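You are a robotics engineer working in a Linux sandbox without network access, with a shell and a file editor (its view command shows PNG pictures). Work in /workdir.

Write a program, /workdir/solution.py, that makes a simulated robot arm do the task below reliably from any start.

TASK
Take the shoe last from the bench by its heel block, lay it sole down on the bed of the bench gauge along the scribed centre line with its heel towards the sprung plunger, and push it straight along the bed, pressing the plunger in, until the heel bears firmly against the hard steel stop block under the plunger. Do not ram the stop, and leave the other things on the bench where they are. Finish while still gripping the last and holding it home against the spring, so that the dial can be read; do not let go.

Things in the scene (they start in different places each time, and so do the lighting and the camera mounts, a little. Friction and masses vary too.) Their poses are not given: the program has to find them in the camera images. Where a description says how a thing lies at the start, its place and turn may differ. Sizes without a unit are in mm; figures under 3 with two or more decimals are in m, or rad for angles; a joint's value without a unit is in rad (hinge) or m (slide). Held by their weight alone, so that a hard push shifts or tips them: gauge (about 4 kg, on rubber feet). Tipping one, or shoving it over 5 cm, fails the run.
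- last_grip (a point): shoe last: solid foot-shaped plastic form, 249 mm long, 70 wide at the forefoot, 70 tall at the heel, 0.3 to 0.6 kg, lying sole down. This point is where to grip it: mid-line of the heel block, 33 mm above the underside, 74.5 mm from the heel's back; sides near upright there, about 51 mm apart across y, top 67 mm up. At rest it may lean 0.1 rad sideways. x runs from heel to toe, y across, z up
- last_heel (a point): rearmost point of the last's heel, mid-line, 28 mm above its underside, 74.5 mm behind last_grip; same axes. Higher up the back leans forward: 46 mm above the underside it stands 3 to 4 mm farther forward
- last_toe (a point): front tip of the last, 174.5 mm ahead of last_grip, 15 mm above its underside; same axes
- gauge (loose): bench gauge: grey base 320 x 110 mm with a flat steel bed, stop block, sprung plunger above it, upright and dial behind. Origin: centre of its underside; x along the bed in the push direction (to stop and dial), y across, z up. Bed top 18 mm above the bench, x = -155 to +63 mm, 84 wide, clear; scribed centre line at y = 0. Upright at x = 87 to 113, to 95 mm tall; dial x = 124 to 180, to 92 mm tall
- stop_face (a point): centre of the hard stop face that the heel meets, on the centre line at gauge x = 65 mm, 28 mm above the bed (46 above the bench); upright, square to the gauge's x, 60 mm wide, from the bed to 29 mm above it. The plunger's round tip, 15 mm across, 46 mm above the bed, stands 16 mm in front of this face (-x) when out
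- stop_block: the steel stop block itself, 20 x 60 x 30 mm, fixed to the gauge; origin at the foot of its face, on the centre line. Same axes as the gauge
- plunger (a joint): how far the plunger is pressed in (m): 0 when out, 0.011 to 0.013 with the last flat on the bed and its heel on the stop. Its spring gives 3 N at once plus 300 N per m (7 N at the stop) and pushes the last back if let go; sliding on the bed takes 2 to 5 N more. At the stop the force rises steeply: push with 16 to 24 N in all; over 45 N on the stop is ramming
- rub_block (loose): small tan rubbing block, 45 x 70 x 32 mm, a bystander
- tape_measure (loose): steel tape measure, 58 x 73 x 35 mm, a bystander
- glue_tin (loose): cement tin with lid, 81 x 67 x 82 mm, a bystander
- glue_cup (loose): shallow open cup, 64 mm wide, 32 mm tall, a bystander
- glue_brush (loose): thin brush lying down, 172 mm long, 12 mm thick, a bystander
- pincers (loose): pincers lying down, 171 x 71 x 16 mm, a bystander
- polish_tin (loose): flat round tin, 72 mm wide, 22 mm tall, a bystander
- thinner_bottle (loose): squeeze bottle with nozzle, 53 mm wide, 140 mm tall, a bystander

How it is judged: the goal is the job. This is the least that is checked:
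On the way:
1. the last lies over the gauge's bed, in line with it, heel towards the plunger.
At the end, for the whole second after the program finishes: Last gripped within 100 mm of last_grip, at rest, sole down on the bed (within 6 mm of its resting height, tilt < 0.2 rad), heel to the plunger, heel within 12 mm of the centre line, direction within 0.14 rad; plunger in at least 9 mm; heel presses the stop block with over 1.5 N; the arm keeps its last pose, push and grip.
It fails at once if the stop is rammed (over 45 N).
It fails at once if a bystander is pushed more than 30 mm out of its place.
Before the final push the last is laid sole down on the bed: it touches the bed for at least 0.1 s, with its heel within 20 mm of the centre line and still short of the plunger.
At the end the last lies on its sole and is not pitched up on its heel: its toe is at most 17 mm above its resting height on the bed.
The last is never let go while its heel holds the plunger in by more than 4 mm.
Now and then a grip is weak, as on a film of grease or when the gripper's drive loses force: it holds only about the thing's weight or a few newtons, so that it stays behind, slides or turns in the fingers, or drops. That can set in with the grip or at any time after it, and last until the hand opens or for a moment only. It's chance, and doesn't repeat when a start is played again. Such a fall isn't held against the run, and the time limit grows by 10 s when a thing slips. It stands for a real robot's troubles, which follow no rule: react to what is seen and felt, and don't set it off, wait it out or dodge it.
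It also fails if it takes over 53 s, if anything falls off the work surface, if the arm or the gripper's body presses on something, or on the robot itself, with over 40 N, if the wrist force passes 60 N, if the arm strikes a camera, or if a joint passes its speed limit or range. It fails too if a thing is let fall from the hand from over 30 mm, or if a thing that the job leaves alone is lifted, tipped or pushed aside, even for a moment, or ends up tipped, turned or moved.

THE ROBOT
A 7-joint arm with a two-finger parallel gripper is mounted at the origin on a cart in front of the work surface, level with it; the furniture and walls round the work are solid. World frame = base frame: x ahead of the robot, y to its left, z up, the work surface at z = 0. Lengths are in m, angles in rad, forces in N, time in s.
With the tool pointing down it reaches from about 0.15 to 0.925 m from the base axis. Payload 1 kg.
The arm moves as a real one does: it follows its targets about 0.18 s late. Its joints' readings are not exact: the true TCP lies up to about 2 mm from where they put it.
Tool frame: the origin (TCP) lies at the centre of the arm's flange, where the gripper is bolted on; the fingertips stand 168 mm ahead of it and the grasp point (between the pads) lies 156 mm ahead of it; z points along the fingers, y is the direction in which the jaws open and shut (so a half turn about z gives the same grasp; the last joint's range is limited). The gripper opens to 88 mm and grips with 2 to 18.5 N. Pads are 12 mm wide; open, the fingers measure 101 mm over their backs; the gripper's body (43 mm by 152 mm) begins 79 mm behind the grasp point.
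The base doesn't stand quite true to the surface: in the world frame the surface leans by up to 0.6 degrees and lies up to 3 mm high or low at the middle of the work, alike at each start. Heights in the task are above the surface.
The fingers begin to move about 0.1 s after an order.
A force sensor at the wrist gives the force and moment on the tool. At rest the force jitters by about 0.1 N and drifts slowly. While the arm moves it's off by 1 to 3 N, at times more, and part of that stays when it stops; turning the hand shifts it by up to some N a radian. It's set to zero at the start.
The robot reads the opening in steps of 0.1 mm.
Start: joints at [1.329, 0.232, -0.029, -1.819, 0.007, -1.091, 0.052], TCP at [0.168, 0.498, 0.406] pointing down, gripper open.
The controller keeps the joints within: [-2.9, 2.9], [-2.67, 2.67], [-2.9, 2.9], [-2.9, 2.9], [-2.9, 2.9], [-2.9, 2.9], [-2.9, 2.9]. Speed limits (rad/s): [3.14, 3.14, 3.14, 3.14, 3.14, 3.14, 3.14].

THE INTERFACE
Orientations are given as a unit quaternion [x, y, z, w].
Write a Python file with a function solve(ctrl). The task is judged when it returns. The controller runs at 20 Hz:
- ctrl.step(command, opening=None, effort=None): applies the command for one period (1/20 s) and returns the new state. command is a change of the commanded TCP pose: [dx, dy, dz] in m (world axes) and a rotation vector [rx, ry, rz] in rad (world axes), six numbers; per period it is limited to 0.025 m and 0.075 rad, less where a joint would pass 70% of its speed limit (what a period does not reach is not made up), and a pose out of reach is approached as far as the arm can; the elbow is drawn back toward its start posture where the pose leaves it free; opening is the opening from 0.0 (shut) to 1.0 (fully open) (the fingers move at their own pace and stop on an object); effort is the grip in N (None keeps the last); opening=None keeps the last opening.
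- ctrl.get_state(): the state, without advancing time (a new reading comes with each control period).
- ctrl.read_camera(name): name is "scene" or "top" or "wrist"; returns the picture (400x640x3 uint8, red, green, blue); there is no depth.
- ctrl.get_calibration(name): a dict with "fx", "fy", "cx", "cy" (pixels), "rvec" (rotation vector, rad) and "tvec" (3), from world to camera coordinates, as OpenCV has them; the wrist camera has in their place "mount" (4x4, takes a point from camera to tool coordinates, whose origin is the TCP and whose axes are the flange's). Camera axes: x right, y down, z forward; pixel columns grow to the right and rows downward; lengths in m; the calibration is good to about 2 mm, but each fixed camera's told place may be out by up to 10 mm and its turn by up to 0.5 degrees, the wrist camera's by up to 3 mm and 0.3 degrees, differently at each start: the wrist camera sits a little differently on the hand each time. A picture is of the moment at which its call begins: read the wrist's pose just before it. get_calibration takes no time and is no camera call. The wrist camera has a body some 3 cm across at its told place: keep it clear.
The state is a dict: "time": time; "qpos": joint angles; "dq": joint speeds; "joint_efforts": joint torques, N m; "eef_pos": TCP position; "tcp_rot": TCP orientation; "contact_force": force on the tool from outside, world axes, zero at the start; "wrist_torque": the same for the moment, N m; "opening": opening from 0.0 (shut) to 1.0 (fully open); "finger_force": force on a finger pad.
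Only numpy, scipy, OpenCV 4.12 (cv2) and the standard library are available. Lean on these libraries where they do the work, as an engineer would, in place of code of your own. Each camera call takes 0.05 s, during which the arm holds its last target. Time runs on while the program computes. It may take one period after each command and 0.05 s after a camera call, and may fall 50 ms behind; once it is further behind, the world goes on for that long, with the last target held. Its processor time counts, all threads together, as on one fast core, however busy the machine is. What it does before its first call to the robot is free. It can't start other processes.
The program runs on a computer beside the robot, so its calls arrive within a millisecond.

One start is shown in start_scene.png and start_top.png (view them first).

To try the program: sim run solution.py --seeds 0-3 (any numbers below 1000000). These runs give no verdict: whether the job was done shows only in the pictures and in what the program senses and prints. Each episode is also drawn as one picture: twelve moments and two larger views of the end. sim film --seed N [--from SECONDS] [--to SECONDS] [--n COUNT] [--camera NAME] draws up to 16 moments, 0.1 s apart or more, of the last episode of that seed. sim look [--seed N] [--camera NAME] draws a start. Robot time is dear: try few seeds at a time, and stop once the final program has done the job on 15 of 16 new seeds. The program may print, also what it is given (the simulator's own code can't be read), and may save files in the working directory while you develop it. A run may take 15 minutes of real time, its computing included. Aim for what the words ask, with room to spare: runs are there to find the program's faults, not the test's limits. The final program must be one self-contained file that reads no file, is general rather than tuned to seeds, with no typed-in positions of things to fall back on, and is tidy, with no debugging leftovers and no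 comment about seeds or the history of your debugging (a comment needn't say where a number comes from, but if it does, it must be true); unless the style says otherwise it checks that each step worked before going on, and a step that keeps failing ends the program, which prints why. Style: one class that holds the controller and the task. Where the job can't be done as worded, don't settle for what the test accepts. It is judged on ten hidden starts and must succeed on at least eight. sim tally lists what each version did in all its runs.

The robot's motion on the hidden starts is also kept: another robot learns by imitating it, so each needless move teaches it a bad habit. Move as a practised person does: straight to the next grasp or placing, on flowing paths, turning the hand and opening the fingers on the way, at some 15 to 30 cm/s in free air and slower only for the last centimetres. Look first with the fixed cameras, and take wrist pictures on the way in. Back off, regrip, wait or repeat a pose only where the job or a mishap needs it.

View /workdir/start_scene.png

View /workdir/start_top.png

```bash
cd /workdir; ls -la; sim --help; sim run --help; sim look --help; sim film --help; nproc; python3 -c "import cv2,scipy,numpy;print(cv2.__version__,scipy.__version__,numpy.__version__)"
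```

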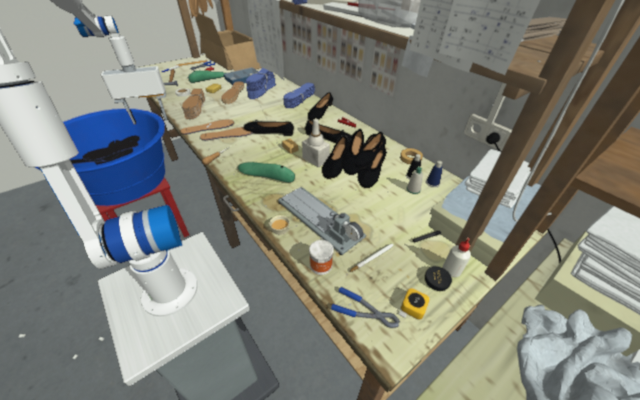

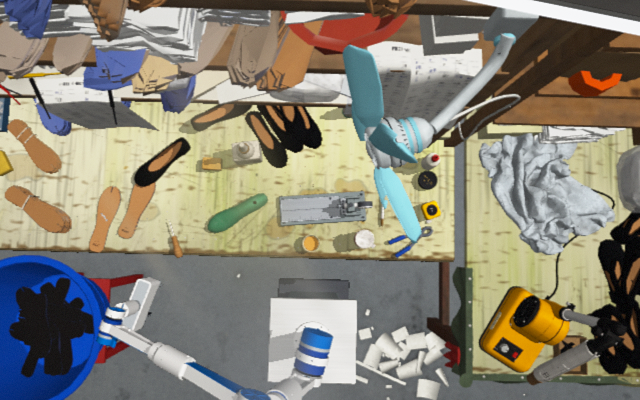

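```text
total 784
drwxr-xr-x  3 agent agent   4096 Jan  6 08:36 .
drwxr-xr-x 23 root  root    4096 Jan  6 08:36 ..
drwxr-xr-x  2 agent agent   4096 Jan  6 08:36 pics
-rw-r--r--  1 agent agent 344467 Jan  1  1970 start_scene.png
-rw-r--r--  1 agent agent 441541 Jan  1  1970 start_top.png
usage: sim [-h] {run,look,film,tally} ...

positional arguments:
  {run,look,film,tally}

options:
  -h, --help            show this help message and exit
usage: sim run [-h] [--seeds SEEDS] [--film] program

positional arguments:
  program

options:
  -h, --help     show this help message and exit
  --seeds SEEDS
  --film
usage: sim look [-h] [--seed SEED] [--camera CAMERA]

options:
  -h, --help       show this help message and exit
  --seed SEED
  --camera CAMERA
usage: sim film [-h] [--seed SEED] [--from START] [--to STOP] [--n N]
                [--camera CAMERA]

options:
  -h, --help       show this help message and exit
  --seed SEED
  --from START
  --to STOP
  --n N
  --camera CAMERA
4
4.12.0 1.16.1 2.3.5
```

```bash
cd /workdir; for s in 0 1 2; do sim look --seed $s; done; sim look --seed 0 --camera wrist; ls -la pics; sim tally
```

```text
picture: /workdir/pics/look_1.png
picture: /workdir/pics/look_2.png
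picture: /workdir/pics/look_3.png
picture: /workdir/pics/look_4.png
total 1328
drwxr-xr-x 2 agent agent   4096 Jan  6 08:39 .
drwxr-xr-x 3 agent agent   4096 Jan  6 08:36 ..
-rw-r--r-- 1 agent agent 325884 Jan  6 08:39 look_1.png
-rw-r--r-- 1 agent agent 342009 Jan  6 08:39 look_2.png
-rw-r--r-- 1 agent agent 343403 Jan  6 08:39 look_3.png
-rw-r--r-- 1 agent agent 333077 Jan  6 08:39 look_4.png
no runs yet
```

View /workdir/pics/look_1.png

View /workdir/pics/look_4.png

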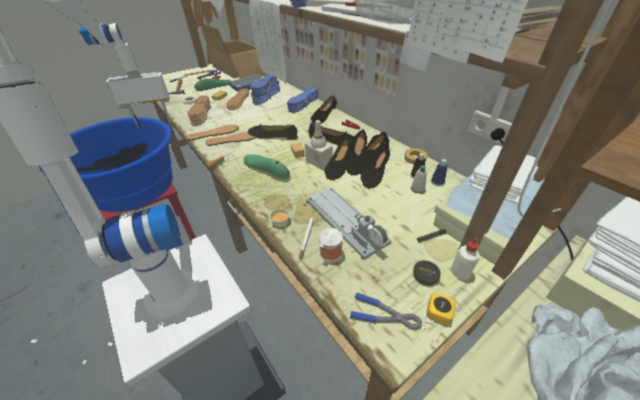

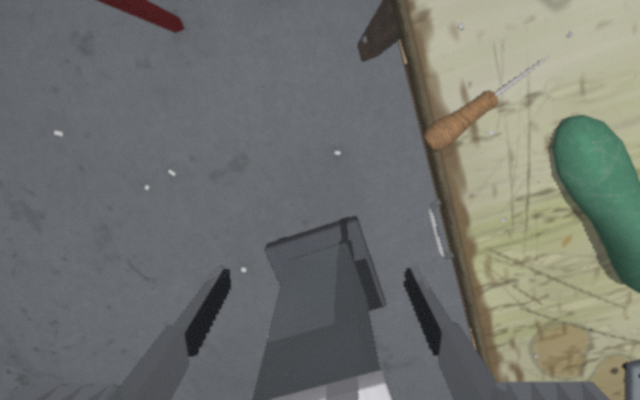

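```bash
cd /workdir; mkdir -p dev data; cat > dev/grab.py <<'E'
import numpy as np, pickle, time, os, glob
def solve(ctrl):
    d={'state':ctrl.get_state()}
    for n in('scene','top','wrist'):
        d[n]=ctrl.read_camera(n); d[n+'_cal']=ctrl.get_calibration(n)
    print(d['state']); print({k:v for k,v in d.items() if k.endswith('cal')})
    pickle.dump(d,open('/workdir/data/start_%d.pkl'%time.time_ns(),'wb'))
E
time sim run dev/grab.py --seeds 0-7; ls data pics
```

```text
seed 0: ran (1.45 s)
  peaks (forces smoothed over 0.04 s; joint_speed as a share of its limit): {'wrist_N': 0.01, 'joint_speed': 0.0}
  printed:
    {'time': 0.0, 'qpos': array([ 1.32946767,  0.2314909 , -0.02857556, -1.82030365,  0.00758734,
           -1.09074748,  0.05215514]), 'dq': array([-6.95413034e-04, -4.92984489e-04, -9.91757657e-04, -7.78686521e-05,
            3.53229103e-04,  1.06731319e-03, -6.06129083e-05]), 'joint_efforts': array([ 4.47080679e-03, -1.33557550e+01, -3.55274347e-01,  5.80399845e+00,
           -2.20105171e-01,  1.51494008e-02,  2.88971635e-02]), 'eef_pos': array([0.16739214, 0.49730358, 0.40563495]), 'tcp_rot': array([ 8.12134785e-01,  5.83469712e-01, -3.84209156e-04,  1.97732979e-04]), 'contact_force': array([0., 0., 0.]), 'wrist_torque': array([-0.00300176, -0.00194165, -0.00451512]), 'finger_force': 0.0, 'opening': 1.0006695415342715}
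    {'scene_cal': {'fx': 300.1610728795925, 'fy': 300.1610728795925, 'cx': 322.91933318863215, 'cy': 200.9803504671924, 'rvec': array([ 2.17500662, -0.74926407,  0.30412354]), 'tvec': array([-0.40278985,  0.25322722,  0.81539377])}, 'top_cal': {'fx': 449.6327719515366, 'fy': 449.6327719515366, 'cx': 317.1489502385595, 'cy': 200.69363166353367, 'rvec': array([ 2.16637891, -2.16737508,  0.10322329]), 'tvec': array([0.01667448, 0.53051725, 1.62897361])}, 'wrist_cal': {'fx': 324.4033909849207, 'fy': 324.4033909849207, 'cx': 327.7812988745048, 'cy': 205.27179681729456, 'mount': array([[-1.29566532e-03, -9.49593073e-01, -3.13482564e-01,
             8.47183434e-02],
           [ 9.99999160e-01, -1.24017621e-03, -3.76421264e-04,
             7.14024845e-03],
           [-3.13265919e-05, -3.13482788e-01,  9.49593882e-01,
             2.08278051e-02],
           [ 0.00000000e+00,  0.00000000e+00,  0.00000000e+00,
             1.00000000e+00]])}}
seed 1: ran (1.45 s)
  peaks (forces smoothed over 0.04 s; joint_speed as a share of its limit): {'wrist_N': 0.01, 'joint_speed': 0.0}
  printed:
    {'time': 0.0, 'qpos': array([ 1.32950307,  0.23152335, -0.02862493, -1.82033889,  0.00759734,
           -1.09065384,  0.05208516]), 'dq': array([-0.00058766, -0.00021934,  0.00041405,  0.00055958,  0.00044572,
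            0.00050801,  0.00015049]), 'joint_efforts': array([ 8.68797346e-03, -1.33243753e+01, -3.40188970e-01,  5.84135250e+00,
           -1.92152510e-01,  2.72014136e-02,  2.84058414e-02]), 'eef_pos': array([0.16739604, 0.49730407, 0.40560457]), 'tcp_rot': array([ 8.12119488e-01,  5.83491013e-01, -3.72817428e-04,  1.90892839e-04]), 'contact_force': array([0., 0., 0.]), 'wrist_torque': array([ 0.00445557, -0.01019413,  0.00301604]), 'finger_force': 0.0, 'opening': 1.0006695415342715}
    {'scene_cal': {'fx': 300.1610728795925, 'fy': 300.1610728795925, 'cx': 322.91933318863215, 'cy': 200.9803504671924, 'rvec': array([ 2.17744709, -0.73079746,  0.33233316]), 'tvec': array([-0.42155946,  0.2665455 ,  0.7873786 ])}, 'top_cal': {'fx': 449.6327719515366, 'fy': 449.6327719515366, 'cx': 317.1489502385595, 'cy': 200.69363166353367, 'rvec': array([ 2.15611638, -2.19829784,  0.0821818 ]), 'tvec': array([0.01538308, 0.49220022, 1.63192041])}, 'wrist_cal': {'fx': 324.4033909849207, 'fy': 324.4033909849207, 'cx': 327.7812988745048, 'cy': 205.27179681729456, 'mount': array([[-1.29566532e-03, -9.49593073e-01, -3.13482564e-01,
             8.47184783e-02],
           [ 9.99999160e-01, -1.24017621e-03, -3.76421264e-04,
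             7.13783869e-03],
           [-3.13265919e-05, -3.13482788e-01,  9.49593882e-01,
             2.08294153e-02],
           [ 0.00000000e+00,  0.00000000e+00,  0.00000000e+00,
             1.00000000e+00]])}}
seed 2: ran (1.45 s)
  peaks (forces smoothed over 0.04 s; joint_speed as a share of its limit): {'wrist_N': 0.01, 'joint_speed': 0.0}
  printed:
    {'time': 0.0, 'qpos': array([ 1.32955072,  0.23152456, -0.02860216, -1.82030695,  0.00755883,
           -1.09062544,  0.05210875]), 'dq': array([ 5.00760611e-04,  7.46545635e-05,  6.00626910e-05, -6.15052005e-04,
            3.54761354e-04,  1.32033503e-04, -7.72813014e-05]), 'joint_efforts': array([ 3.90470454e-03, -1.33531783e+01, -3.87088450e-01,  5.80365617e+00,
           -2.11508360e-01,  1.72790980e-02, -5.04497041e-03]), 'eef_pos': array([0.16737035, 0.49733012, 0.40561754]), 'tcp_rot': array([ 8.12100757e-01,  5.83517104e-01, -3.40776111e-04,  1.83746672e-04]), 'contact_force': array([0., 0., 0.]), 'wrist_torque': array([ 0.00112212,  0.00585417, -0.0031884 ]), 'finger_force': 0.0, 'opening': 1.0006695415342715}
    {'scene_cal': {'fx': 300.1610728795925, 'fy': 300.1610728795925, 'cx': 322.91933318863215, 'cy': 200.9803504671924, 'rvec': array([ 2.19135364, -0.72295901,  0.3297046 ]), 'tvec': array([-0.41180212,  0.24054874,  0.81615361])}, 'top_cal': {'fx': 449.6327719515366, 'fy': 449.6327719515366, 'cx': 317.1489502385595, 'cy': 200.69363166353367, 'rvec': array([ 2.13060194, -2.19686372,  0.0959125 ]), 'tvec': array([0.02177133, 0.5171342 , 1.65603942])}, 'wrist_cal': {'fx': 324.4033909849207, 'fy': 324.4033909849207, 'cx': 327.7812988745048, 'cy': 205.27179681729456, 'mount': array([[-1.29566532e-03, -9.49593073e-01, -3.13482564e-01,
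             8.47191607e-02],
           [ 9.99999160e-01, -1.24017621e-03, -3.76421264e-04,
             7.13506054e-03],
           [-3.13265919e-05, -3.13482788e-01,  9.49593882e-01,
             2.08312945e-02],
           [ 0.00000000e+00,  0.00000000e+00,  0.00000000e+00,
             1.00000000e+00]])}}
seed 3: ran (1.45 s)
  peaks (forces smoothed over 0.04 s; joint_speed as a share of its limit): {'wrist_N': 0.01, 'joint_speed': 0.0}
  printed:
    {'time': 0.0, 'qpos': array([ 1.32951638,  0.23151819, -0.02863752, -1.82031098,  0.00764499,
           -1.09067249,  0.05211992]), 'dq': array([ 1.16137552e-04,  2.20079744e-04, -5.26926920e-04, -4.43491230e-04,
           -2.22561593e-06, -4.99637673e-04, -1.73371591e-04]), 'joint_efforts': array([  0.0357633 , -13.33977809,  -0.37070544,   5.77499855,
            -0.21232418,   0.03549268,   0.03495492]), 'eef_pos': array([0.16739135, 0.49731013, 0.40561744]), 'tcp_rot': array([ 8.12135690e-01,  5.83468464e-01, -3.79534998e-04,  1.70901448e-04]), 'contact_force': array([0., 0., 0.]), 'wrist_torque': array([-0.00296537, -0.0041224 , -0.00630387]), 'finger_force': 0.0, 'opening': 1.0006695415342715}
    {'scene_cal': {'fx': 300.1610728795925, 'fy': 300.1610728795925, 'cx': 322.91933318863215, 'cy': 200.9803504671924, 'rvec': array([ 2.20116611, -0.66957597,  0.33682005]), 'tvec': array([-0.4117944 ,  0.24453653,  0.81057413])}, 'top_cal': {'fx': 449.6327719515366, 'fy': 449.6327719515366, 'cx': 317.1489502385595, 'cy': 200.69363166353367, 'rvec': array([ 2.15989298, -2.18733781,  0.0874881 ]), 'tvec': array([0.00474341, 0.50906308, 1.65583586])}, 'wrist_cal': {'fx': 324.4033909849207, 'fy': 324.4033909849207, 'cx': 327.7812988745048, 'cy': 205.27179681729456, 'mount': array([[-1.29566532e-03, -9.49593073e-01, -3.13482564e-01,
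             8.47192955e-02],
           [ 9.99999160e-01, -1.24017621e-03, -3.76421264e-04,
             7.13876925e-03],
           [-3.13265919e-05, -3.13482788e-01,  9.49593882e-01,
             2.08288540e-02],
           [ 0.00000000e+00,  0.00000000e+00,  0.00000000e+00,
             1.00000000e+00]])}}
seed 4: ran (1.45 s)
  peaks (forces smoothed over 0.04 s; joint_speed as a share of its limit): {'wrist_N': 0.01, 'joint_speed': 0.0}
  printed:
    {'time': 0.0, 'qpos': array([ 1.32951141,  0.23152484, -0.02861215, -1.82028259,  0.00760473,
           -1.0906749 ,  0.05204309]), 'dq': array([-1.71610238e-04, -5.15030709e-04, -7.19793811e-04,  9.59111468e-05,
            2.80377001e-04, -1.98903657e-04, -1.75282072e-04]), 'joint_efforts': array([ 1.51658638e-02, -1.33785741e+01, -3.82172611e-01,  5.80941084e+00,
           -2.26599202e-01,  5.85898674e-02, -1.26467048e-02]), 'eef_pos': array([0.16738983, 0.49732416, 0.40562612]), 'tcp_rot': array([ 8.12102044e-01,  5.83515301e-01, -3.62693863e-04,  1.76615367e-04]), 'contact_force': array([0., 0., 0.]), 'wrist_torque': array([ 0.01170892, -0.00840983,  0.01257404]), 'finger_force': 0.0, 'opening': 1.0006695415342715}
    {'scene_cal': {'fx': 300.1610728795925, 'fy': 300.1610728795925, 'cx': 322.91933318863215, 'cy': 200.9803504671924, 'rvec': array([ 2.21453227, -0.7388759 ,  0.32547705]), 'tvec': array([-0.41537187,  0.25371807,  0.81293272])}, 'top_cal': {'fx': 449.6327719515366, 'fy': 449.6327719515366, 'cx': 317.1489502385595, 'cy': 200.69363166353367, 'rvec': array([ 2.12896712, -2.20630385,  0.10888654]), 'tvec': array([0.01454494, 0.52914118, 1.61570337])}, 'wrist_cal': {'fx': 324.4033909849207, 'fy': 324.4033909849207, 'cx': 327.7812988745048, 'cy': 205.27179681729456, 'mount': array([[-1.29566532e-03, -9.49593073e-01, -3.13482564e-01,
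             8.47179377e-02],
           [ 9.99999160e-01, -1.24017621e-03, -3.76421264e-04,
             7.13770587e-03],
           [-3.13265919e-05, -3.13482788e-01,  9.49593882e-01,
             2.08294660e-02],
           [ 0.00000000e+00,  0.00000000e+00,  0.00000000e+00,
             1.00000000e+00]])}}
seed 5: ran (1.45 s)
  peaks (forces smoothed over 0.04 s; joint_speed as a share of its limit): {'wrist_N': 0.01, 'joint_speed': 0.0}
  printed:
    {'time': 0.0, 'qpos': array([ 1.32951905,  0.2314873 , -0.02862136, -1.82036496,  0.00761145,
           -1.09071939,  0.05203237]), 'dq': array([-3.19979839e-04, -8.40981244e-04, -1.57446550e-04, -8.93551960e-05,
            3.22566439e-04, -9.80634323e-04, -6.02495270e-04]), 'joint_efforts': array([ 2.82542685e-02, -1.33861957e+01, -3.53412596e-01,  5.76055465e+00,
           -2.32261748e-01,  9.48599422e-03,  4.17027548e-02]), 'eef_pos': array([0.16737921, 0.49728565, 0.40561231]), 'tcp_rot': array([ 8.12100351e-01,  5.83517626e-01, -3.99019943e-04,  2.02657690e-04]), 'contact_force': array([0., 0., 0.]), 'wrist_torque': array([-0.00098954,  0.00264868,  0.00424586]), 'finger_force': 0.0, 'opening': 1.0006695415342715}
    {'scene_cal': {'fx': 300.1610728795925, 'fy': 300.1610728795925, 'cx': 322.91933318863215, 'cy': 200.9803504671924, 'rvec': array([ 2.15607715, -0.75315986,  0.3385265 ]), 'tvec': array([-0.41106585,  0.28754356,  0.77731805])}, 'top_cal': {'fx': 449.6327719515366, 'fy': 449.6327719515366, 'cx': 317.1489502385595, 'cy': 200.69363166353367, 'rvec': array([ 2.13876444, -2.18814111,  0.11231035]), 'tvec': array([0.01209623, 0.5179418 , 1.64605727])}, 'wrist_cal': {'fx': 324.4033909849207, 'fy': 324.4033909849207, 'cx': 327.7812988745048, 'cy': 205.27179681729456, 'mount': array([[-1.29566532e-03, -9.49593073e-01, -3.13482564e-01,
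             8.47192708e-02],
           [ 9.99999160e-01, -1.24017621e-03, -3.76421264e-04,
             7.13662475e-03],
           [-3.13265919e-05, -3.13482788e-01,  9.49593882e-01,
             2.08302718e-02],
           [ 0.00000000e+00,  0.00000000e+00,  0.00000000e+00,
             1.00000000e+00]])}}
seed 6: ran (1.45 s)
  peaks (forces smoothed over 0.04 s; joint_speed as a share of its limit): {'wrist_N': 0.01, 'joint_speed': 0.0}
  printed:
    {'time': 0.0, 'qpos': array([ 1.32946449,  0.23148149, -0.02862264, -1.82032617,  0.00754706,
           -1.09063155,  0.05209362]), 'dq': array([ 9.00077454e-05, -5.72714106e-04, -6.16651754e-04,  1.50413741e-04,
            1.47746370e-04, -2.43921662e-04, -1.05501722e-04]), 'joint_efforts': array([ 4.17773938e-02, -1.33260014e+01, -3.53935166e-01,  5.80962767e+00,
           -2.46127648e-01,  3.33639269e-02,  6.49712924e-03]), 'eef_pos': array([0.16741964, 0.49729694, 0.40563314]), 'tcp_rot': array([ 8.12125770e-01,  5.83482298e-01, -3.29481546e-04,  1.83543444e-04]), 'contact_force': array([0., 0., 0.]), 'wrist_torque': array([0.00515127, 0.0018746 , 0.00238919]), 'finger_force': 0.0, 'opening': 1.0006695415342715}
    {'scene_cal': {'fx': 300.1610728795925, 'fy': 300.1610728795925, 'cx': 322.91933318863215, 'cy': 200.9803504671924, 'rvec': array([ 2.18581352, -0.74622004,  0.31892179]), 'tvec': array([-0.40945952,  0.28599464,  0.8021518 ])}, 'top_cal': {'fx': 449.6327719515366, 'fy': 449.6327719515366, 'cx': 317.1489502385595, 'cy': 200.69363166353367, 'rvec': array([ 2.19467079, -2.14024049,  0.09875158]), 'tvec': array([-0.02164699,  0.50724368,  1.65442599])}, 'wrist_cal': {'fx': 324.4033909849207, 'fy': 324.4033909849207, 'cx': 327.7812988745048, 'cy': 205.27179681729456, 'mount': array([[-1.29566532e-03, -9.49593073e-01, -3.13482564e-01,
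             8.47188296e-02],
           [ 9.99999160e-01, -1.24017621e-03, -3.76421264e-04,
             7.13820927e-03],
           [-3.13265919e-05, -3.13482788e-01,  9.49593882e-01,
             2.08291939e-02],
           [ 0.00000000e+00,  0.00000000e+00,  0.00000000e+00,
             1.00000000e+00]])}}
seed 7: ran (1.45 s)
  peaks (forces smoothed over 0.04 s; joint_speed as a share of its limit): {'wrist_N': 0.01, 'joint_speed': 0.0}
  printed:
    {'time': 0.0, 'qpos': array([ 1.32947746,  0.23152605, -0.02863018, -1.82037856,  0.00760501,
           -1.09070792,  0.05209176]), 'dq': array([ 7.47876648e-05, -1.23139856e-04,  2.23167076e-04, -5.00159665e-04,
            2.69301819e-04,  2.36967562e-04, -4.51213528e-04]), 'joint_efforts': array([  0.06885889, -13.3749372 ,  -0.40612449,   5.83866631,
            -0.22890642,  -0.018587  ,   0.03120351]), 'eef_pos': array([0.1674052 , 0.49728029, 0.40558694]), 'tcp_rot': array([ 8.12131470e-01,  5.83474299e-01, -4.12130049e-04,  2.18918428e-04]), 'contact_force': array([0., 0., 0.]), 'wrist_torque': array([-0.00628801,  0.00421099,  0.01140784]), 'finger_force': 0.0, 'opening': 1.0006695415342715}
    {'scene_cal': {'fx': 300.1610728795925, 'fy': 300.1610728795925, 'cx': 322.91933318863215, 'cy': 200.9803504671924, 'rvec': array([ 2.1420759 , -0.77253651,  0.34620389]), 'tvec': array([-0.41026314,  0.27592148,  0.79055482])}, 'top_cal': {'fx': 449.6327719515366, 'fy': 449.6327719515366, 'cx': 317.1489502385595, 'cy': 200.69363166353367, 'rvec': array([ 2.1667443 , -2.19599251,  0.11534877]), 'tvec': array([-0.01309939,  0.5092257 ,  1.62453604])}, 'wrist_cal': {'fx': 324.4033909849207, 'fy': 324.4033909849207, 'cx': 327.7812988745048, 'cy': 205.27179681729456, 'mount': array([[-1.29566532e-03, -9.49593073e-01, -3.13482564e-01,
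             8.47189822e-02],
           [ 9.99999160e-01, -1.24017621e-03, -3.76421264e-04,
             7.13608838e-03],
           [-3.13265919e-05, -3.13482788e-01,  9.49593882e-01,
             2.08306060e-02],
           [ 0.00000000e+00,  0.00000000e+00,  0.00000000e+00,
             1.00000000e+00]])}}
8 run
data:
start_1799224823312678912.pkl
start_1799224823691454234.pkl
start_1799224825150270379.pkl
start_1799224826686351433.pkl
start_1799224837583836137.pkl
start_1799224838355170203.pkl
start_1799224839177387233.pkl
start_1799224841402612388.pkl

pics:
look_1.png
look_2.png
look_3.png
look_4.png

real	0m28.748s
user	0m0.040s
sys	0m0.009s
```

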